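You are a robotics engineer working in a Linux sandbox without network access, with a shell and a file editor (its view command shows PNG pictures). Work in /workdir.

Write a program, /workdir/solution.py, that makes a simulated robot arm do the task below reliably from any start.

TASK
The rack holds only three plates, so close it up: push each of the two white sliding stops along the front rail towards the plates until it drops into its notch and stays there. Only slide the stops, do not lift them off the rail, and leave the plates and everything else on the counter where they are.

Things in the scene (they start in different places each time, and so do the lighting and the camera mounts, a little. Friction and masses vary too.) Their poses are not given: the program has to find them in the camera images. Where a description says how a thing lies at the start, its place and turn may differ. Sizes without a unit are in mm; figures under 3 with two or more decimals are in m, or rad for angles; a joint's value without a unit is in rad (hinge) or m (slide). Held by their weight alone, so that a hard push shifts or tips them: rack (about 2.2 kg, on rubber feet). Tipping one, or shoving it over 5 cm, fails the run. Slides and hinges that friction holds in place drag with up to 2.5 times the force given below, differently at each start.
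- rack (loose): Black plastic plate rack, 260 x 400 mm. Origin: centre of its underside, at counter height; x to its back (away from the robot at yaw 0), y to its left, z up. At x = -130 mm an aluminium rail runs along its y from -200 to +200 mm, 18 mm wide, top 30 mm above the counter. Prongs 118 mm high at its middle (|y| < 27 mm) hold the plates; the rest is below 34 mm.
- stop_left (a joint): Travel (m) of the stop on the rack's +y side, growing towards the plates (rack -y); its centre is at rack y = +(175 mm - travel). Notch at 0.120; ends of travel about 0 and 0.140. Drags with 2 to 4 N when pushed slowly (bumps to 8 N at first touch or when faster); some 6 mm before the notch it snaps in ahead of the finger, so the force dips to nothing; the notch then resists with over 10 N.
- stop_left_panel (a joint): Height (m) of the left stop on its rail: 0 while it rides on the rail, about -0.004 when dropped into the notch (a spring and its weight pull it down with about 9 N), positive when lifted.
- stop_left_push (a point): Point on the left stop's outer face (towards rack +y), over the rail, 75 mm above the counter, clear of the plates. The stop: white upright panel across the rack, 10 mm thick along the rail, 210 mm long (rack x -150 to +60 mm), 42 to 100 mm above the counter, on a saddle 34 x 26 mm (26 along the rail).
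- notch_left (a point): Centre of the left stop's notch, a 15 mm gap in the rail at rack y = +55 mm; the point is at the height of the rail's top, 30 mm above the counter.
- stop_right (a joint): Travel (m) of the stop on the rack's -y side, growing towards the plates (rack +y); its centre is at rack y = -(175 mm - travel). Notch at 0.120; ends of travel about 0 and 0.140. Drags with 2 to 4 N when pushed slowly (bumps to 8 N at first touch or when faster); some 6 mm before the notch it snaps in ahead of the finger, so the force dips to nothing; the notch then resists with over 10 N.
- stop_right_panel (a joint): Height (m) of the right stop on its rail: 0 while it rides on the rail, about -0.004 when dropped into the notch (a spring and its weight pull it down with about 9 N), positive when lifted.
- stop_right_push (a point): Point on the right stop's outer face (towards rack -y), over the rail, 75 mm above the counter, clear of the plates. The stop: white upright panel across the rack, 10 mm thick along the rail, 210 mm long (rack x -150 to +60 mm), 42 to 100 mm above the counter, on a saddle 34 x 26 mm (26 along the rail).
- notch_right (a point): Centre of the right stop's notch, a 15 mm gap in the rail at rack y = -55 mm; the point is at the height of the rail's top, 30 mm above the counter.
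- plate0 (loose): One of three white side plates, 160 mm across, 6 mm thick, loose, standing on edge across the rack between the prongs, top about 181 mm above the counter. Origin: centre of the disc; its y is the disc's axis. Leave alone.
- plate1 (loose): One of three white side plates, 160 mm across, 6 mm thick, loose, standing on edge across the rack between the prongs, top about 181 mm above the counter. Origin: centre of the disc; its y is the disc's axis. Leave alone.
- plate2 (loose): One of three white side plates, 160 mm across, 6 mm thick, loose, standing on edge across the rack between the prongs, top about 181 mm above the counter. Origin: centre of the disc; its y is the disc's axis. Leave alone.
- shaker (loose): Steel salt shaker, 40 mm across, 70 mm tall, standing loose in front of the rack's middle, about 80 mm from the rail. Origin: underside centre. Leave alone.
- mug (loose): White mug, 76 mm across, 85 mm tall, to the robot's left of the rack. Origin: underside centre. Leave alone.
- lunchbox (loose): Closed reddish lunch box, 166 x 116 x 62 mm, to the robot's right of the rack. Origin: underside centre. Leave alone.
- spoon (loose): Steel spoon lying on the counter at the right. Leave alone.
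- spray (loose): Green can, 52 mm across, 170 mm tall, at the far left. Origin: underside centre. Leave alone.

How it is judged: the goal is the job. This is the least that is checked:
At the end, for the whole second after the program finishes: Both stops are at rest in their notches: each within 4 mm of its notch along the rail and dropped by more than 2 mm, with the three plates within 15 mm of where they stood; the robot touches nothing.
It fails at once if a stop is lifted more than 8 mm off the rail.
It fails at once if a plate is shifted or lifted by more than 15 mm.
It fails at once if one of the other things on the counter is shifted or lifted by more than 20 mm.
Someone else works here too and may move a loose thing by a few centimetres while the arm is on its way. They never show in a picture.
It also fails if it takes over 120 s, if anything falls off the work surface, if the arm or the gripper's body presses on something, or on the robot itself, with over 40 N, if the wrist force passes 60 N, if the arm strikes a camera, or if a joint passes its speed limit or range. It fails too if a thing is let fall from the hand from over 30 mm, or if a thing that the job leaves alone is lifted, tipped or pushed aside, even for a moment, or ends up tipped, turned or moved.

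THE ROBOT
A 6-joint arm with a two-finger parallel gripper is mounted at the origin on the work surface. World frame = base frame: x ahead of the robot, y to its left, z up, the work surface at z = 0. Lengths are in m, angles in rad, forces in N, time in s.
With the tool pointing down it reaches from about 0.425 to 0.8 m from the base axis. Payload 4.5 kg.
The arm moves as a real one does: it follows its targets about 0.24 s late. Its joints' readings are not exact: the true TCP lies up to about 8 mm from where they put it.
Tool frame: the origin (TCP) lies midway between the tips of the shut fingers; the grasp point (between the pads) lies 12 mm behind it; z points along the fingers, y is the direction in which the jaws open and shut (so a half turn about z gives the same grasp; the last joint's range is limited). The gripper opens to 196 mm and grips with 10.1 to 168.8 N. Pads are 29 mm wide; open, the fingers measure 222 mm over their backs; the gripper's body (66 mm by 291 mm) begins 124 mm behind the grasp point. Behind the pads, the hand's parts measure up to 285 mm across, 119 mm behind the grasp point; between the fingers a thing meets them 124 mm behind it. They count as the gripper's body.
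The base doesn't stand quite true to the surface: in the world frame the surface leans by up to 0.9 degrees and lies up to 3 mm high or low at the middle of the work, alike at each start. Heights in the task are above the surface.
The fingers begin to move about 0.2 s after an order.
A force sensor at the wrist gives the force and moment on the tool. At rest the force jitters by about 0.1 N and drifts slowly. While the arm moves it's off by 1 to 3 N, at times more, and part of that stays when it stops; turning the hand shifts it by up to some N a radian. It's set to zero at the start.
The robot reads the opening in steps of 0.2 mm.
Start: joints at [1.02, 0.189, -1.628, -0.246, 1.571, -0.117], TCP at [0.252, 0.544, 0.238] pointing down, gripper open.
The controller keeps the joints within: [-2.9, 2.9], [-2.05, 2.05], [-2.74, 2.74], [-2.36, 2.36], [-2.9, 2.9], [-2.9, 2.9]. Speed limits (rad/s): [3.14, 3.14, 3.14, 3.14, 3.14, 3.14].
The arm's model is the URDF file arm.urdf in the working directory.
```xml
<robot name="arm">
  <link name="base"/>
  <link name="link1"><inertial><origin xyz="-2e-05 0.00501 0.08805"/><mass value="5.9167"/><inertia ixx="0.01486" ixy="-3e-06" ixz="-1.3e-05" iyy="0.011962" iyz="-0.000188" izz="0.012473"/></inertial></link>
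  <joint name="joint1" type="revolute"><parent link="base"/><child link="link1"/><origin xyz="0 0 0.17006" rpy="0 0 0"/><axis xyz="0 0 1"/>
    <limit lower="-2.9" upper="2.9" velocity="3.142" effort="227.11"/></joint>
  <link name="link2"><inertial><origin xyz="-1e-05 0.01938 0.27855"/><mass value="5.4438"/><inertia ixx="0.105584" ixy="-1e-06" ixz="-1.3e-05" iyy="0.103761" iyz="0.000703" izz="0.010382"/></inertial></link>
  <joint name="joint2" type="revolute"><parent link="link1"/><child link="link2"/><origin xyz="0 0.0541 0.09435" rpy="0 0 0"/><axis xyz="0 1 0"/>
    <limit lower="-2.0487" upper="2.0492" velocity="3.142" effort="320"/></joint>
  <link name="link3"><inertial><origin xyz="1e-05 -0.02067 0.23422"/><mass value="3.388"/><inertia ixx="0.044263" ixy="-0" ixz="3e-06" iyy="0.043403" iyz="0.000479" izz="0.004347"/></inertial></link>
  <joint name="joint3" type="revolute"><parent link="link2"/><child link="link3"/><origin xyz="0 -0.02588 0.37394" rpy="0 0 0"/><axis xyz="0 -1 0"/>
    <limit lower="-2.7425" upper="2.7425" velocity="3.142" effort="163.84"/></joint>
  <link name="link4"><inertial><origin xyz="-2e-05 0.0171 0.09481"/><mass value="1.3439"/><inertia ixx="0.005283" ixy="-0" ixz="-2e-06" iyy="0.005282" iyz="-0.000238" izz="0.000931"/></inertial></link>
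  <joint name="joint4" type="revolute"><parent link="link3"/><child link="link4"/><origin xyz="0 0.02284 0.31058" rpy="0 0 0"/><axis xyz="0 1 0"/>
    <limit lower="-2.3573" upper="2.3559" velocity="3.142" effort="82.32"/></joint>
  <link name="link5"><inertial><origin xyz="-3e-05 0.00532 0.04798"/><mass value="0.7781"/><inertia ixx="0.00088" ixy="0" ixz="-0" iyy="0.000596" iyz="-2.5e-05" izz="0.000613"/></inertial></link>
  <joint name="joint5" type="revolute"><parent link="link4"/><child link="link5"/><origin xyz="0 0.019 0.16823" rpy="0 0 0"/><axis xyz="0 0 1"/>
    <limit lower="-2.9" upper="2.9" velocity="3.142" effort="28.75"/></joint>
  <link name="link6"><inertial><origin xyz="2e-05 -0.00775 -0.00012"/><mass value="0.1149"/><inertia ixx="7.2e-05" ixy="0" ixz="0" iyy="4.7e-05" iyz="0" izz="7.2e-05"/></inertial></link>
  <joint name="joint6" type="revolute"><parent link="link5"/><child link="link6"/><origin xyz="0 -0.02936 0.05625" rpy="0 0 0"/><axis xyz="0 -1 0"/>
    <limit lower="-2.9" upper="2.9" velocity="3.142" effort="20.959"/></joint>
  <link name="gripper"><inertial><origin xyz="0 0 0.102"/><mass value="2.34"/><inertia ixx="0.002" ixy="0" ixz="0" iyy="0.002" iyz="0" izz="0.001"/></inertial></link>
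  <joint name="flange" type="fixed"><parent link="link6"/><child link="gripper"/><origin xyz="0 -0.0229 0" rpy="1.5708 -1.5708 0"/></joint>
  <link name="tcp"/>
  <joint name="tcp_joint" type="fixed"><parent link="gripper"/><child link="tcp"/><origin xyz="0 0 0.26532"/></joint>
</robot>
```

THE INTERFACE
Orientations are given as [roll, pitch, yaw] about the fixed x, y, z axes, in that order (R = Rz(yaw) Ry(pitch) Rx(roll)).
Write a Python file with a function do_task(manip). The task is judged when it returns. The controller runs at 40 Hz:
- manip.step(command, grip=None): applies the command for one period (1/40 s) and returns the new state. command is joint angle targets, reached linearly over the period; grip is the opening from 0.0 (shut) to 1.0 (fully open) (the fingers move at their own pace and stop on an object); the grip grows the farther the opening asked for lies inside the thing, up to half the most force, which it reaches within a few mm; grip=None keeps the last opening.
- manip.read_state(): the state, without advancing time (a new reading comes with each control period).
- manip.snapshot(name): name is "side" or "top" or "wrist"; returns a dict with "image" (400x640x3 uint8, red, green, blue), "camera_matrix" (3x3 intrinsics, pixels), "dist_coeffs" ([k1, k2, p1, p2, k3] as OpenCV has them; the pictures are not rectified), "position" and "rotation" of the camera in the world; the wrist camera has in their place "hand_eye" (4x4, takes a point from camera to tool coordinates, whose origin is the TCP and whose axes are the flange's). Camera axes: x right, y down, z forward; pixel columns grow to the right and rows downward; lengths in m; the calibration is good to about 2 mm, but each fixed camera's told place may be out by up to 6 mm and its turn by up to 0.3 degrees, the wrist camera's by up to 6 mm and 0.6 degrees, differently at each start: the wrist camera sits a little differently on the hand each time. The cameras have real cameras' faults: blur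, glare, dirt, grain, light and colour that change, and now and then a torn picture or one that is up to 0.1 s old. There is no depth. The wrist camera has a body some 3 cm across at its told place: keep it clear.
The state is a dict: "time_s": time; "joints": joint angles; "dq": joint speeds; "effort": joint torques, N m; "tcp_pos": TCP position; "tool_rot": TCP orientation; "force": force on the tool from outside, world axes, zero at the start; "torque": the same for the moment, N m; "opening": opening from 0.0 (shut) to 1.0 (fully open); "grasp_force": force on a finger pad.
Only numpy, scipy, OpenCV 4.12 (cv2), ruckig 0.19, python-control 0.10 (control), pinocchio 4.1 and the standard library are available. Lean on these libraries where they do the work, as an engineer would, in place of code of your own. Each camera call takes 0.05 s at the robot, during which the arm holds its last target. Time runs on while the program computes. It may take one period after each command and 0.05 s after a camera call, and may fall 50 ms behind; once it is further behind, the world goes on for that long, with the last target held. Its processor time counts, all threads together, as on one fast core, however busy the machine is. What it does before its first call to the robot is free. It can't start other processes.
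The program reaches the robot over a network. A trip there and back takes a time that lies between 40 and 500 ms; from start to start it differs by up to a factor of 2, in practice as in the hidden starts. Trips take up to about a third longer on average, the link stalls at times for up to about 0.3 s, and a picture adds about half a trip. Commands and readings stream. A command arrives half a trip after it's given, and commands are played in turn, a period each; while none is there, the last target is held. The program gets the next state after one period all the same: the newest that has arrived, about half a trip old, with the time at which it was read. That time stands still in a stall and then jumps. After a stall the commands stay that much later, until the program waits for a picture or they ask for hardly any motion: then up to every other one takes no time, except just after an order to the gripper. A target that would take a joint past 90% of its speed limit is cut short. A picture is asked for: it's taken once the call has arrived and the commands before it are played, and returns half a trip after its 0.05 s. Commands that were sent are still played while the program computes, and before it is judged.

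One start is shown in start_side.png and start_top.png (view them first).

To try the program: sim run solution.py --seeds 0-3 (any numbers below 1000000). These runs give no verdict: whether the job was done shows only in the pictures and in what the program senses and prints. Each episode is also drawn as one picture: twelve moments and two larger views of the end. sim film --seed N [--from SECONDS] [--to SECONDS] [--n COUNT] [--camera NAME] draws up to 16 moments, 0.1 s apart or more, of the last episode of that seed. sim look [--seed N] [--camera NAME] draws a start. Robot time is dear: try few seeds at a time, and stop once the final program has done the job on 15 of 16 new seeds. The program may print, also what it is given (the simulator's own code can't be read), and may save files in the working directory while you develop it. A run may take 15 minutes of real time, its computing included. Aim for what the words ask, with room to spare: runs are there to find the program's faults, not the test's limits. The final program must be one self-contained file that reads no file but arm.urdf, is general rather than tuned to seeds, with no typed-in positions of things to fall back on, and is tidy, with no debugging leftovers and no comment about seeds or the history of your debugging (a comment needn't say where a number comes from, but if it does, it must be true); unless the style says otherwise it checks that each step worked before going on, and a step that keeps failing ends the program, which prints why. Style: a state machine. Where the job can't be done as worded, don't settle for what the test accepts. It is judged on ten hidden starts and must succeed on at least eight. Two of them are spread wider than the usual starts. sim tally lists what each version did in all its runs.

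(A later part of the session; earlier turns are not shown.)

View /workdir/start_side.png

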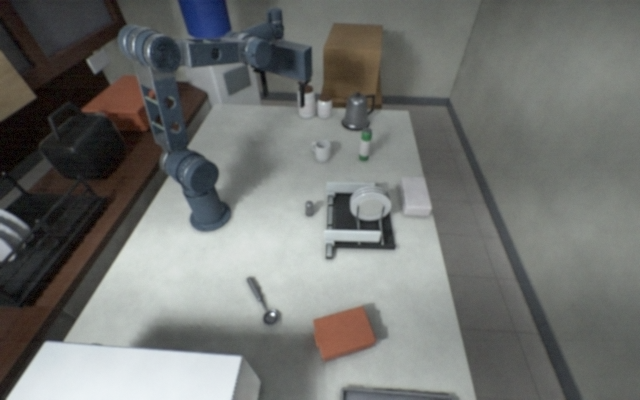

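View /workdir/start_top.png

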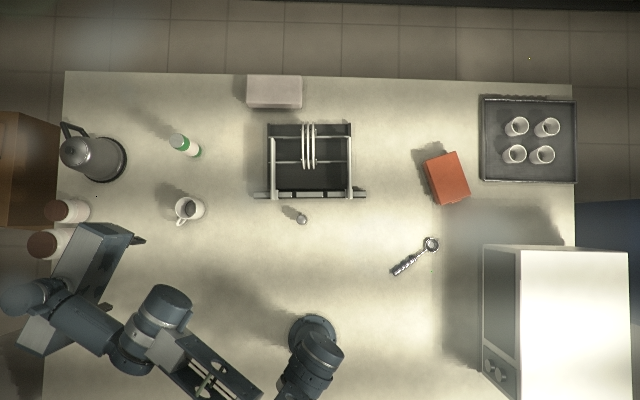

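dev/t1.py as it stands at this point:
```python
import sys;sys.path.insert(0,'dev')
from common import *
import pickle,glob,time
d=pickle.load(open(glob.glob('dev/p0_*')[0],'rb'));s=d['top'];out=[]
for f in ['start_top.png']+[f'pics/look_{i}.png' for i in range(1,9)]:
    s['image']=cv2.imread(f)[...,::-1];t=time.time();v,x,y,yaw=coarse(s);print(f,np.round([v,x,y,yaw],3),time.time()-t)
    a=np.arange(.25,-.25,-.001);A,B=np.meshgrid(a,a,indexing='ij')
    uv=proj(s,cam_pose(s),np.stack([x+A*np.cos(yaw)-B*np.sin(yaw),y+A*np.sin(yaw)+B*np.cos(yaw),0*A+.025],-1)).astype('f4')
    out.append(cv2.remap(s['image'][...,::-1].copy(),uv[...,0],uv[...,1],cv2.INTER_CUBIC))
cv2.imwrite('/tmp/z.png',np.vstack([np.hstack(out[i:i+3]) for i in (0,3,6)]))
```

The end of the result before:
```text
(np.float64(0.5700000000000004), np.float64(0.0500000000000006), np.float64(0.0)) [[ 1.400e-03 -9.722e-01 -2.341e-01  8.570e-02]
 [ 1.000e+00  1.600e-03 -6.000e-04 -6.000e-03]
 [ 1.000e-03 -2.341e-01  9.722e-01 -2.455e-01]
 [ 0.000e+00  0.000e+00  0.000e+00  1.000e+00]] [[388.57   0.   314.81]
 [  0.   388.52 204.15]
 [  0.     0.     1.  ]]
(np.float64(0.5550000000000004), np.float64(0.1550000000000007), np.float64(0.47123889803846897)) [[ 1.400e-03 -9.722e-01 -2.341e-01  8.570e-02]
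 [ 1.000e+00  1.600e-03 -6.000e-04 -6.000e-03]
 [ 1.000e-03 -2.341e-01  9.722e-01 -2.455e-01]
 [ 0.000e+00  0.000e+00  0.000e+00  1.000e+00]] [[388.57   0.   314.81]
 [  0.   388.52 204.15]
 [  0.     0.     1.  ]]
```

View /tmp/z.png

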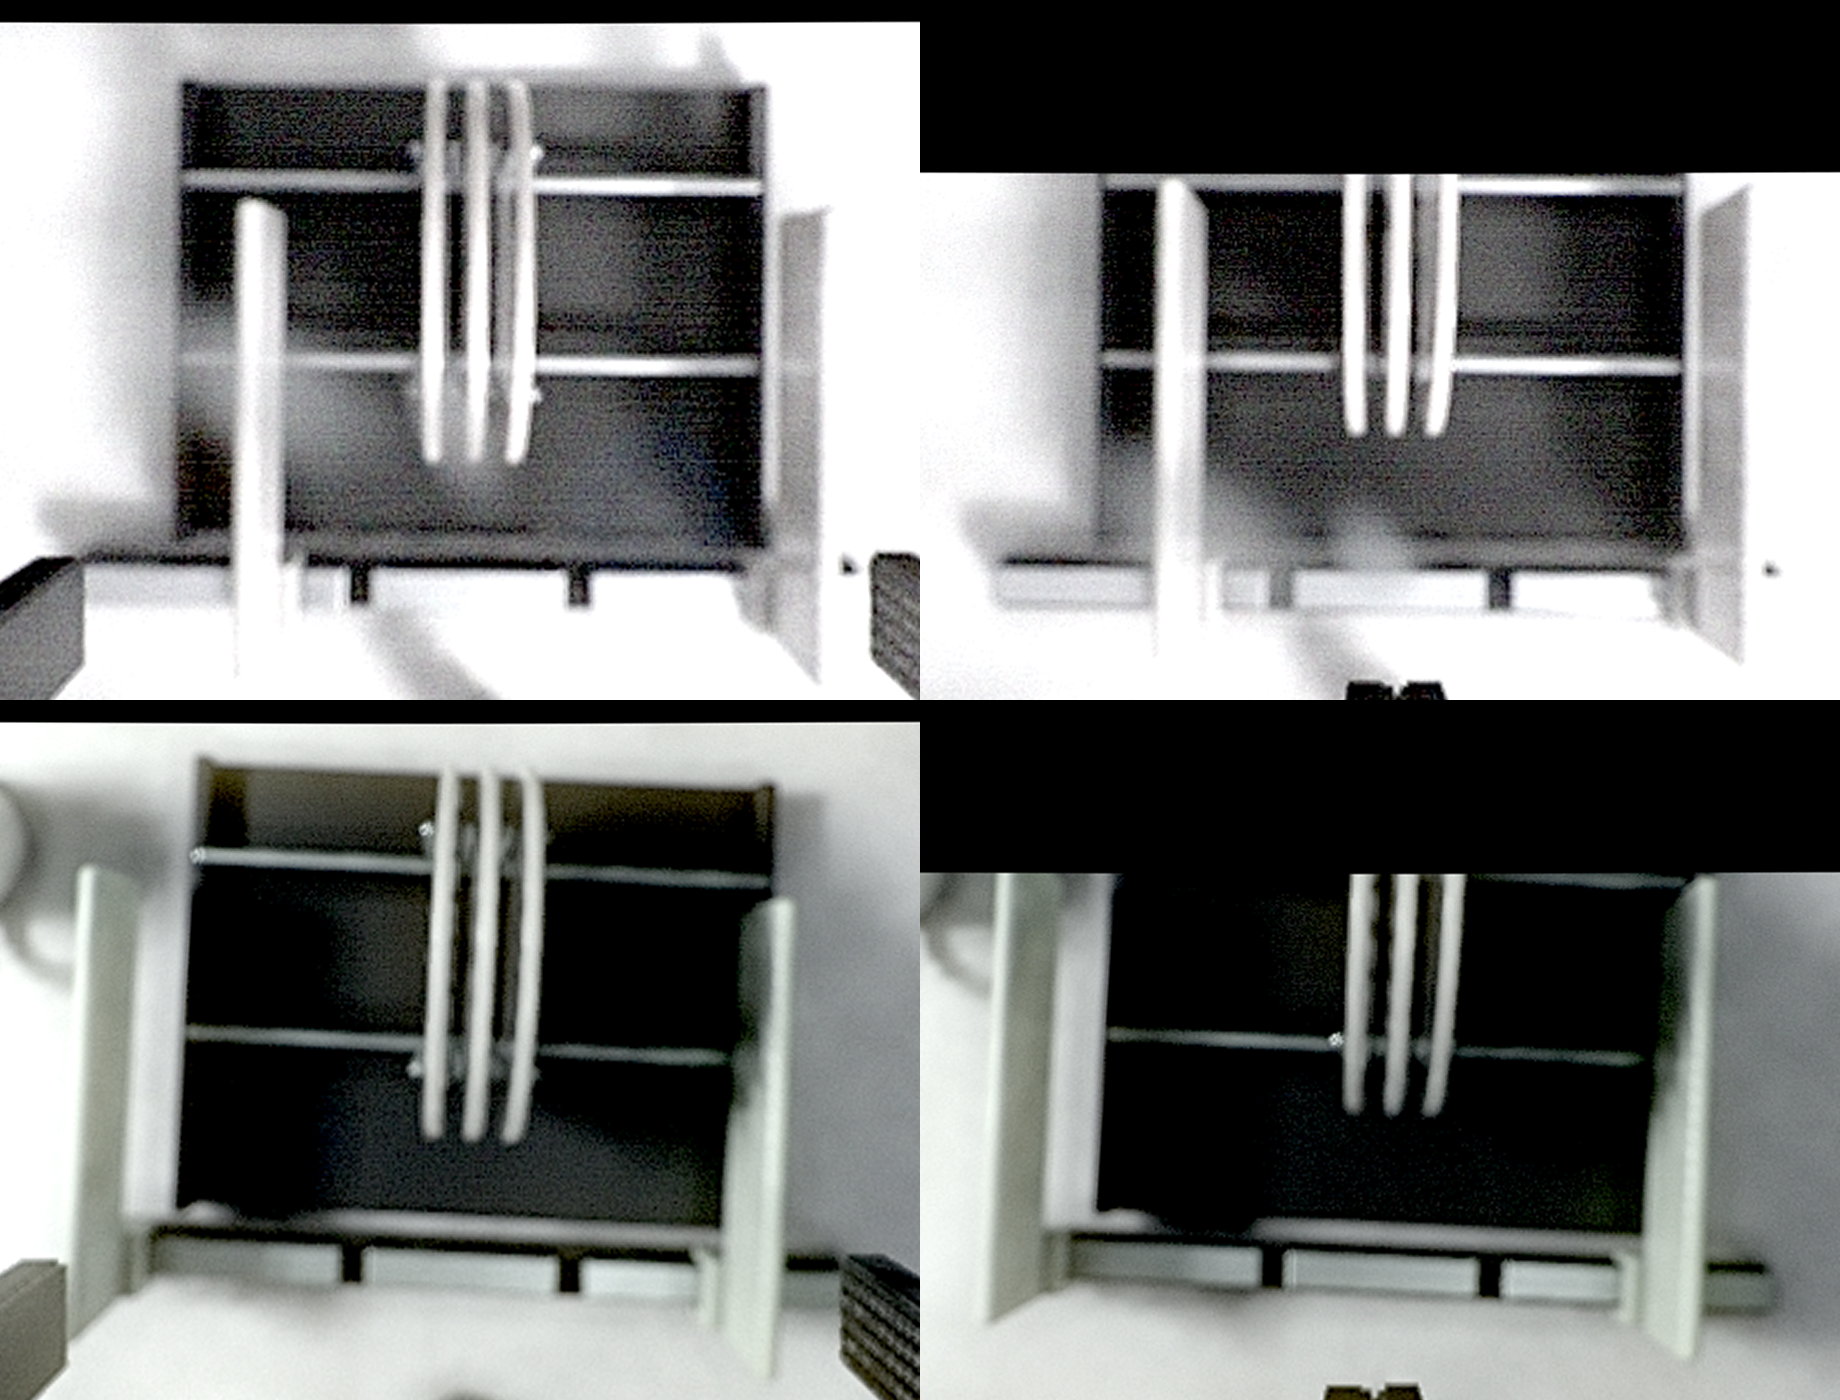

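```bash
cd /workdir; cat > solution.py <<'E'
"""Close up a plate rack: slide both stops along the rail into their notches.

The top camera finds the rack roughly, the wrist camera fits an edge model to it.
The shut fingers come down outside a stop and slide it most of the way. The rest
is measured in a wrist picture and crept, until the force dips as the stop snaps
in. A last picture from above the rack checks both stops.

Units are m, rad, N and s. A side is +1 for the left stop and -1 for the right.
A stop's place is the distance of its centre from the middle of the rail.
"""
from collections import Counter
from dataclasses import dataclass
from enum import Enum, auto

import cv2
import numpy as np
import pinocchio as pin
from ruckig import InputParameter, Ruckig, Trajectory
from scipy.ndimage import gaussian_filter1d, map_coordinates
from scipy.optimize import least_squares

PERIOD = 1 / 40
SIDES = {1: "left", -1: "right"}

# The rack, in its own frame.
RAIL_X, RAIL_HALF_WIDTH, RAIL_END, RAIL_TOP = -0.130, 0.009, 0.200, 0.030
NOTCH, NOTCH_HALF_WIDTH = 0.055, 0.0075
TRAY_SIDE, TRAY_BACK, TRAY_FLOOR = 0.146, 0.121, 0.010
RODS_X, ROD_RADIUS = (-0.020, 0.070), 0.003
STOP_OUTERMOST, STOP_HALF_THICKNESS, STOP_TOP = 0.175, 0.005, 0.100
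STOP_OVER_TRAY = 0.148  # further out, a stop may not stand out from the counter

# Boxes (low corner, high corner) that hide the rack from the wrist camera.
HAND_BOXES = (((-0.020, -0.020, -0.140), (0.020, 0.020, 0.003)),
              ((-0.036, -0.150, -0.200), (0.036, 0.150, -0.130)))
PLATES_BOX = ((-0.058, -0.030, 0.020), (0.108, 0.030, 0.181))

# Places of the TCP, in the rack's frame.
SURVEY_POINT = (-0.070, 0.0, 0.270)
PUSH_X, PUSH_Z = -0.127, 0.068
HOVER_Y, HOVER_Z = 0.185, 0.135
REACH = 0.013 + STOP_HALF_THICKNESS  # TCP to the centre of a stop that it touches
LANDING_GAP = 0.010

# Pushing.
TRAVEL_SPEED, NEAR_SPEED, LANDING_SPEED = 0.25, 0.08, 0.025
TOUCH_SPEED, SLIDE_SPEED, CREEP_SPEED = 0.008, 0.016, 0.003
MEASURE_AT = 0.028  # way left to the notch when it is measured once more
CREEP_FROM, CREEP_TO = 0.012, 0.002  # way left at the start and end of the creep
SEATED_WITHIN = 0.003
BUMP_FORCE, JAM_FORCE = 7.0, 22.0

MAX_SETBACKS = 3
TIME_LIMIT = 110.0


class Setback(Exception):
    """A step did not work; the message says why."""


def rigid(position, rpy):
    return pin.SE3(pin.rpy.rpyToMatrix(*map(float, rpy)), np.array(position, float)).homogeneous


def transform(matrix, points):
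    return np.asarray(points, float) @ matrix[:3, :3].T + matrix[:3, 3]


@dataclass
class Rack:
    """A pose of the rack in the world."""
    x: float
    y: float
    z: float
    yaw: float

    @property
    def matrix(self):
        return rigid((self.x, self.y, self.z), (0, 0, self.yaw))

    def to_world(self, points):
        return transform(self.matrix, points)

    def from_world(self, points):
        return transform(np.linalg.inv(self.matrix), points)

    def hand_pose(self, x, y, z):
        """[x, y, z, yaw] of the TCP over a rack point, at height z, jaws along the rail."""
        return np.array([*self.to_world((x, y, 0.0))[:2], z, self.yaw])


# ---------------------------------------------------------------- vision

def behind_box(eye, points, box):
    """Which of the points a box hides from the eye."""
    with np.errstate(divide="ignore", invalid="ignore"):
        low, high = ((np.array(corner) - eye) / (points - eye) for corner in box)
    enter, leave = np.minimum(low, high).max(-1), np.maximum(low, high).min(-1)
    return (enter < leave) & (enter < 1) & (leave > 0)


class View:
    """A grey picture and the camera that took it. The wrist camera needs the tool's pose."""

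    def __init__(self, shot, tool=None, camera_shift=0.0):
        self.grey = cv2.GaussianBlur(shot["image"].astype(np.float32).mean(2), (0, 0), 0.7)
        self.intrinsics = np.array(shot["camera_matrix"], float)
        self.distortion = np.array(shot["dist_coeffs"], float)
        self.tool = tool
        if tool is None:
            self.pose = rigid(shot["position"], shot["rotation"])
        else:
            self.pose = tool @ rigid((0, camera_shift, 0), (0, 0, 0)) @ np.array(shot["hand_eye"])
        self.eye = self.pose[:3, 3]

    def project(self, points):
        local = (points - self.eye) @ self.pose[:3, :3]
        pixels, _ = cv2.projectPoints(local.reshape(-1, 3), np.zeros(3), np.zeros(3),
                                      self.intrinsics, self.distortion)
        return pixels.reshape(*points.shape[:-1], 2)

    def sample(self, points):
        """Brightness at world points; NaN outside the picture."""
        pixels = self.project(points)
        return map_coordinates(self.grey, [pixels[..., 1], pixels[..., 0]], order=1, cval=np.nan)

    def behind_hand(self, points):
        hidden = np.zeros(points.shape[:-1], bool)
        if self.tool is not None:
            to_tool = np.linalg.inv(self.tool)
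            for box in HAND_BOXES:
                hidden |= behind_box(transform(to_tool, self.eye), transform(to_tool, points), box)
        return hidden


def finger_offset(view):
    """Tool y at which the shut fingers show against the counter; None if they don't."""
    y, z = np.meshgrid(np.arange(-0.035, 0.0351, 0.0005), np.linspace(-0.045, -0.025, 8))
    points = np.stack([np.full_like(y, 0.0145), y, z], -1)
    profile = view.sample(transform(view.tool, points)).mean(0)
    counter = min(profile[:8].mean(), profile[-8:].mean())
    dark = y[0, profile < (counter + profile.min()) / 2]
    if profile.min() > 0.6 * counter or not 0.018 < np.ptp(dark) < 0.040:
        return None
    return (dark[0] + dark[-1]) / 2


def match_tray(view, x_range, y_range, yaws, cell=0.005):
    """Rough pose of the rack from its dark tray, and the correlation it reached."""
    half = int(0.24 / cell)
    xs, ys = (np.arange(low - half * cell, high + half * cell, cell) for low, high in (x_range, y_range))
    points = np.stack(np.meshgrid(xs, ys, [RAIL_TOP], indexing="ij"), -1)[:, :, 0]
    plan = np.log(view.sample(points) + 10)
    unseen = np.isnan(plan) | view.behind_hand(points)
    plan[unseen] = np.median(plan[~unseen])

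    u, v = np.mgrid[-half:half + 1, -half:half + 1] * cell
    best_score, best = -1.0, None
    for yaw in yaws:
        x, y = u * np.cos(yaw) + v * np.sin(yaw), np.abs(v * np.cos(yaw) - u * np.sin(yaw))
        template = np.ones_like(x)
        template[(x > RAIL_X + RAIL_HALF_WIDTH) & (x < TRAY_BACK) & (y < TRAY_SIDE)] = 0.0
        template[(x > PLATES_BOX[0][0]) & (x < TRAY_BACK) & (y < 0.025)] = 0.7
        mask = (np.abs(x) < TRAY_BACK + 0.035) & (y < TRAY_SIDE + 0.035)
        scores = cv2.matchTemplate(plan.astype(np.float32), template.astype(np.float32),
                                   cv2.TM_CCOEFF_NORMED, mask=mask.astype(np.float32))
        scores = np.nan_to_num(scores, nan=-1.0, posinf=-1.0, neginf=-1.0)
        _, score, _, (column, row) = cv2.minMaxLoc(scores)
        if score > best_score:
            best_score, best = score, Rack(xs[row + half], ys[column + half], 0.0, yaw)
    return best, best_score


def edge_model():
    """Points on the rack's edges, their normals (dark to bright) and their weights."""
    rows = []
    for side in SIDES:
        for y in side * np.arange(0.008, RAIL_END - 0.005, 0.012):
            if abs(abs(y) - NOTCH) > NOTCH_HALF_WIDTH + 0.004:
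                rows.append((RAIL_X + RAIL_HALF_WIDTH, y, RAIL_TOP, -1, 0, 0, 1.0))
        for y in side * np.arange(0.040, TRAY_SIDE - 0.012, 0.012):
            rows.append((TRAY_BACK, y, TRAY_FLOOR, 1, 0, 0, 0.5))
            rows += [(x + way * ROD_RADIUS, y, RAIL_TOP, -way, 0, 0, 0.5) for x in RODS_X for way in (-1, 1)]
        for x in np.arange(-0.105, TRAY_BACK - 0.005, 0.012):
            if min(abs(x - rod) for rod in RODS_X) > 0.009:
                rows.append((x, side * TRAY_SIDE, RAIL_TOP, 0, side, 0, 1.0))
        rows += [(RAIL_X + dx, side * NOTCH + way * NOTCH_HALF_WIDTH, RAIL_TOP, 0, way, 0, 3.0)
                 for dx in (-0.003, 0.003) for way in (-1, 1)]
    table = np.array(rows)
    return table[:, :3], table[:, 3:6], table[:, 6]


EDGE_POINTS, EDGE_NORMALS, EDGE_WEIGHTS = edge_model()


def visible_edges(view, rack, stops):
    """Indices of the model's points that are in sight, given the stops whose place is known."""
    boxes = [PLATES_BOX]
    for side, place in stops.items():
        y = side * place
        boxes += [((-0.150, y - 0.009, 0.038), (0.064, y + 0.009, STOP_TOP)),
                  ((-0.150, y - 0.017, 0.020), (-0.110, y + 0.017, 0.042))]
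    points = rack.to_world(EDGE_POINTS)
    hidden = view.behind_hand(points) | np.isnan(view.sample(points))
    for box in boxes:
        hidden |= behind_box(rack.from_world(view.eye), EDGE_POINTS, box)
    return np.flatnonzero(~hidden)


def find_edges(view, rack, points, normals, window):
    """Distance along each normal to the steepest rise in brightness, and whether it is distinct."""
    step, margin = 0.0005, 6
    count = round(window / step) + margin
    offsets = np.arange(-count, count + 1) * step
    along = np.cross(normals, (0, 0, 1))
    grid = (points[:, None, None] + normals[:, None, None] * offsets[:, None, None]
            + along[:, None, None] * np.array([-0.002, 0, 0.002])[:, None])
    profiles = view.sample(rack.to_world(grid)).mean(2)
    slopes = np.nan_to_num(gaussian_filter1d(profiles, 2.0, axis=1, order=1))
    peak = slopes[:, margin:-margin].argmax(1) + margin
    rows = np.arange(len(points))
    dark, bright = profiles[rows, peak - margin], profiles[rows, peak + margin]
    return offsets[peak], bright - dark > 0.12 * (bright + dark) + 4


def fit_rack(view, guess, stops):
    """Refine the rack's pose on its edges.

    Also returns the support: the share of the visible edges that lie where the pose
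    puts them, for the weaker of the rack's two axes.
    """
    chosen = visible_edges(view, guess, stops)
    points, normals, weights = EDGE_POINTS[chosen], EDGE_NORMALS[chosen], EDGE_WEIGHTS[chosen]
    across = normals[:, 1] != 0
    if min(across.sum(), (~across).sum()) < 4:
        return guess, 0.0
    start = np.array([guess.x, guess.y, guess.z, guess.yaw])
    spread = np.array([0.02, 0.02, 0.005, 0.1])
    rack = guess
    for window in (0.012, 0.006, 0.003):
        offsets, distinct = find_edges(view, rack, points, normals, window)
        rays = rack.to_world(points + normals * offsets[:, None]) - view.eye

        def residuals(pose):
            trial = Rack(*pose)
            eye, local = trial.from_world(view.eye), rays @ trial.matrix[:3, :3]
            hits = eye + local * ((points[:, 2] - eye[2]) / local[:, 2])[:, None]
            errors = ((hits - points) * normals).sum(1) / (window / 4)
            softened = np.sign(errors) * np.sqrt(weights * np.log1p(errors ** 2))
            return np.concatenate([softened[distinct], (pose - start) / spread])

        rack = Rack(*least_squares(residuals, [rack.x, rack.y, rack.z, rack.yaw], x_scale=spread).x)
    offsets, distinct = find_edges(view, rack, points, normals, 0.005)
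    agrees = distinct & (np.abs(offsets) < 0.0026)
    return rack, min(np.average(agrees[axis], weights=weights[axis]) for axis in (across, ~across))


def measure_stop(view, rack, side):
    """Place of a stop, from the edge of its top that faces away from the camera.

    None if no such edge shows against the dark tray.
    """
    away = 1 if side * rack.from_world(view.eye)[1] < NOTCH / 2 else -1
    step, margin = 0.00025, 12
    places = np.arange(0.035, STOP_OUTERMOST, step)
    x, place = np.meshgrid(np.linspace(-0.092, -0.030, 25), places, indexing="ij")
    points = np.stack([x, side * (place + away * STOP_HALF_THICKNESS), np.full_like(x, STOP_TOP)], -1)
    profile = np.median(view.sample(rack.to_world(points)), axis=0)
    slope = -away * np.nan_to_num(gaussian_filter1d(profile, 3.0, order=1))
    slope[:margin] = slope[-margin:] = 0
    first = np.argmax(slope > 0.4 * slope.max())
    peak = first + np.argmax(slope[first:first + margin])
    bright, dark = profile[peak - away * margin], profile[peak + away * margin]
    if not bright - dark > 0.2 * (bright + dark) + 8 or places[peak] > STOP_OVER_TRAY:
        return None
    return places[peak]
E
cat > dev/t3.py <<'E'
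import sys;sys.path.insert(0,'.')
from solution import *
import pickle,glob,time
def draw(v,img,r,stops):
    im=cv2.resize((255*(img[:320,:,::-1]/255)**.6).astype('u1'),None,fx=1.5,fy=1.5)
    c=visible_edges(v,r,stops);o,d=find_edges(v,r,EDGE_POINTS[c],EDGE_NORMALS[c],.005)
    for p,ok in zip(v.project(r.to_world(EDGE_POINTS[c])),d&(abs(o)<.0026)):
        cv2.circle(im,tuple(((p+.5)*1.5-.5).round().astype(int).tolist()),1,(0,255,0) if ok else (0,0,255),-1)
    for s,pl in stops.items():
        P=v.project(r.to_world([[-.15,s*pl-.005,.1],[.06,s*pl-.005,.1],[.06,s*pl+.005,.1],[-.15,s*pl+.005,.1]]))
        cv2.polylines(im,[((P+.5)*1.5-.5).round().astype('i4')],True,(255,0,255),1)
    return im
if __name__=='__main__':
  out=[]
  for f in sorted(glob.glob('dev/p1_*')):
    D=pickle.load(open(f,'rb'));t=time.time();g,sc=match_tray(View(D['top']),(.35,.9),(-.4,.4),np.radians(np.arange(-75,76,3)));print(g,sc,time.time()-t)
    for i,s in enumerate(D['w']):
        v=View(s,s['T']);t=time.time()
        if i<2: g,sc=match_tray(v,(g.x-.07,g.x+.07),(g.y-.07,g.y+.07),g.yaw+np.radians(np.arange(-18,19,2)));print('  m',g,sc,time.time()-t)
        t=time.time();g,sup=fit_rack(v,g,{});st={k:measure_stop(v,g,k) for k in ([1,-1],[1,-1],[1],[-1])[i]}
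        print(np.round([g.x,g.y,g.z,g.yaw,sup],4),st,finger_offset(v) if i else '',time.time()-t)
        out.append(draw(v,s['image'],g,{k:p for k,p in st.items() if p}))
  cv2.imwrite('/tmp/z.png',np.vstack([np.hstack(out[i:i+2]) for i in range(0,8,2)]))
E
OMP_NUM_THREADS=1 python3 dev/t3.py
```

View /tmp/z.png

```text
Rack(x=np.float64(0.5700000000000004), y=np.float64(0.0500000000000006), z=0.0, yaw=np.float64(0.0)) 0.7785600423812866 0.4351987838745117
  m Rack(x=np.float64(0.5650000000000007), y=np.float64(0.04500000000000087), z=0.0, yaw=np.float64(0.0)) 0.661102831363678 0.07812190055847168
[ 0.5678  0.0451  0.0037 -0.0148  0.839 ] {1: np.float64(0.09425000000000006), -1: np.float64(0.12425000000000008)}  0.04704570770263672
  m Rack(x=np.float64(0.5577924590314134), y=np.float64(0.04510201905320643), z=0.0, yaw=np.float64(-0.01479485278548394)) 0.5773752331733704 0.06958699226379395
[ 0.5662  0.0443  0.0033 -0.0097  0.6983] {1: np.float64(0.09400000000000006), -1: np.float64(0.12225000000000008)} 0.0007500000000000284 0.038997650146484375
[ 0.5676  0.0467  0.0079 -0.0138  0.8548] {1: np.float64(0.09775000000000006)} 0.0007500000000000284 0.031615257263183594
[ 0.5678  0.0464  0.     -0.012   0.6129] {-1: None} 0.0007500000000000284 0.03401303291320801
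Rack(x=np.float64(0.5600000000000004), y=np.float64(0.1600000000000007), z=0.0, yaw=np.float64(0.47123889803846897)) 0.7205429077148438 0.46491241455078125
  m Rack(x=np.float64(0.5600000000000007), y=np.float64(0.15000000000000097), z=0.0, yaw=np.float64(0.4014257279586958)) 0.792209804058075 0.09632754325866699
[0.5639 0.1502 0.0016 0.4235 0.8   ] {1: np.float64(0.1430000000000001), -1: np.float64(0.12475000000000008)}  0.07703328132629395
  m Rack(x=np.float64(0.5388510048125896), y=np.float64(0.14020523187157607), z=0.0, yaw=np.float64(0.4234853619867533)) 0.6656887531280518 0.09298133850097656
[0.542  0.1398 0.0027 0.4215 0.3621] {1: np.float64(0.1412500000000001), -1: np.float64(0.12425000000000008)} -0.0047499999999999765 0.056754112243652344
[0.5403 0.1446 0.0033 0.4273 0.2973] {1: None} -0.0047499999999999765 0.04619407653808594
[0.546  0.1401 0.0037 0.4254 0.3243] {-1: np.float64(0.1287500000000001)} -0.004999999999999977 0.036879777908325195
```

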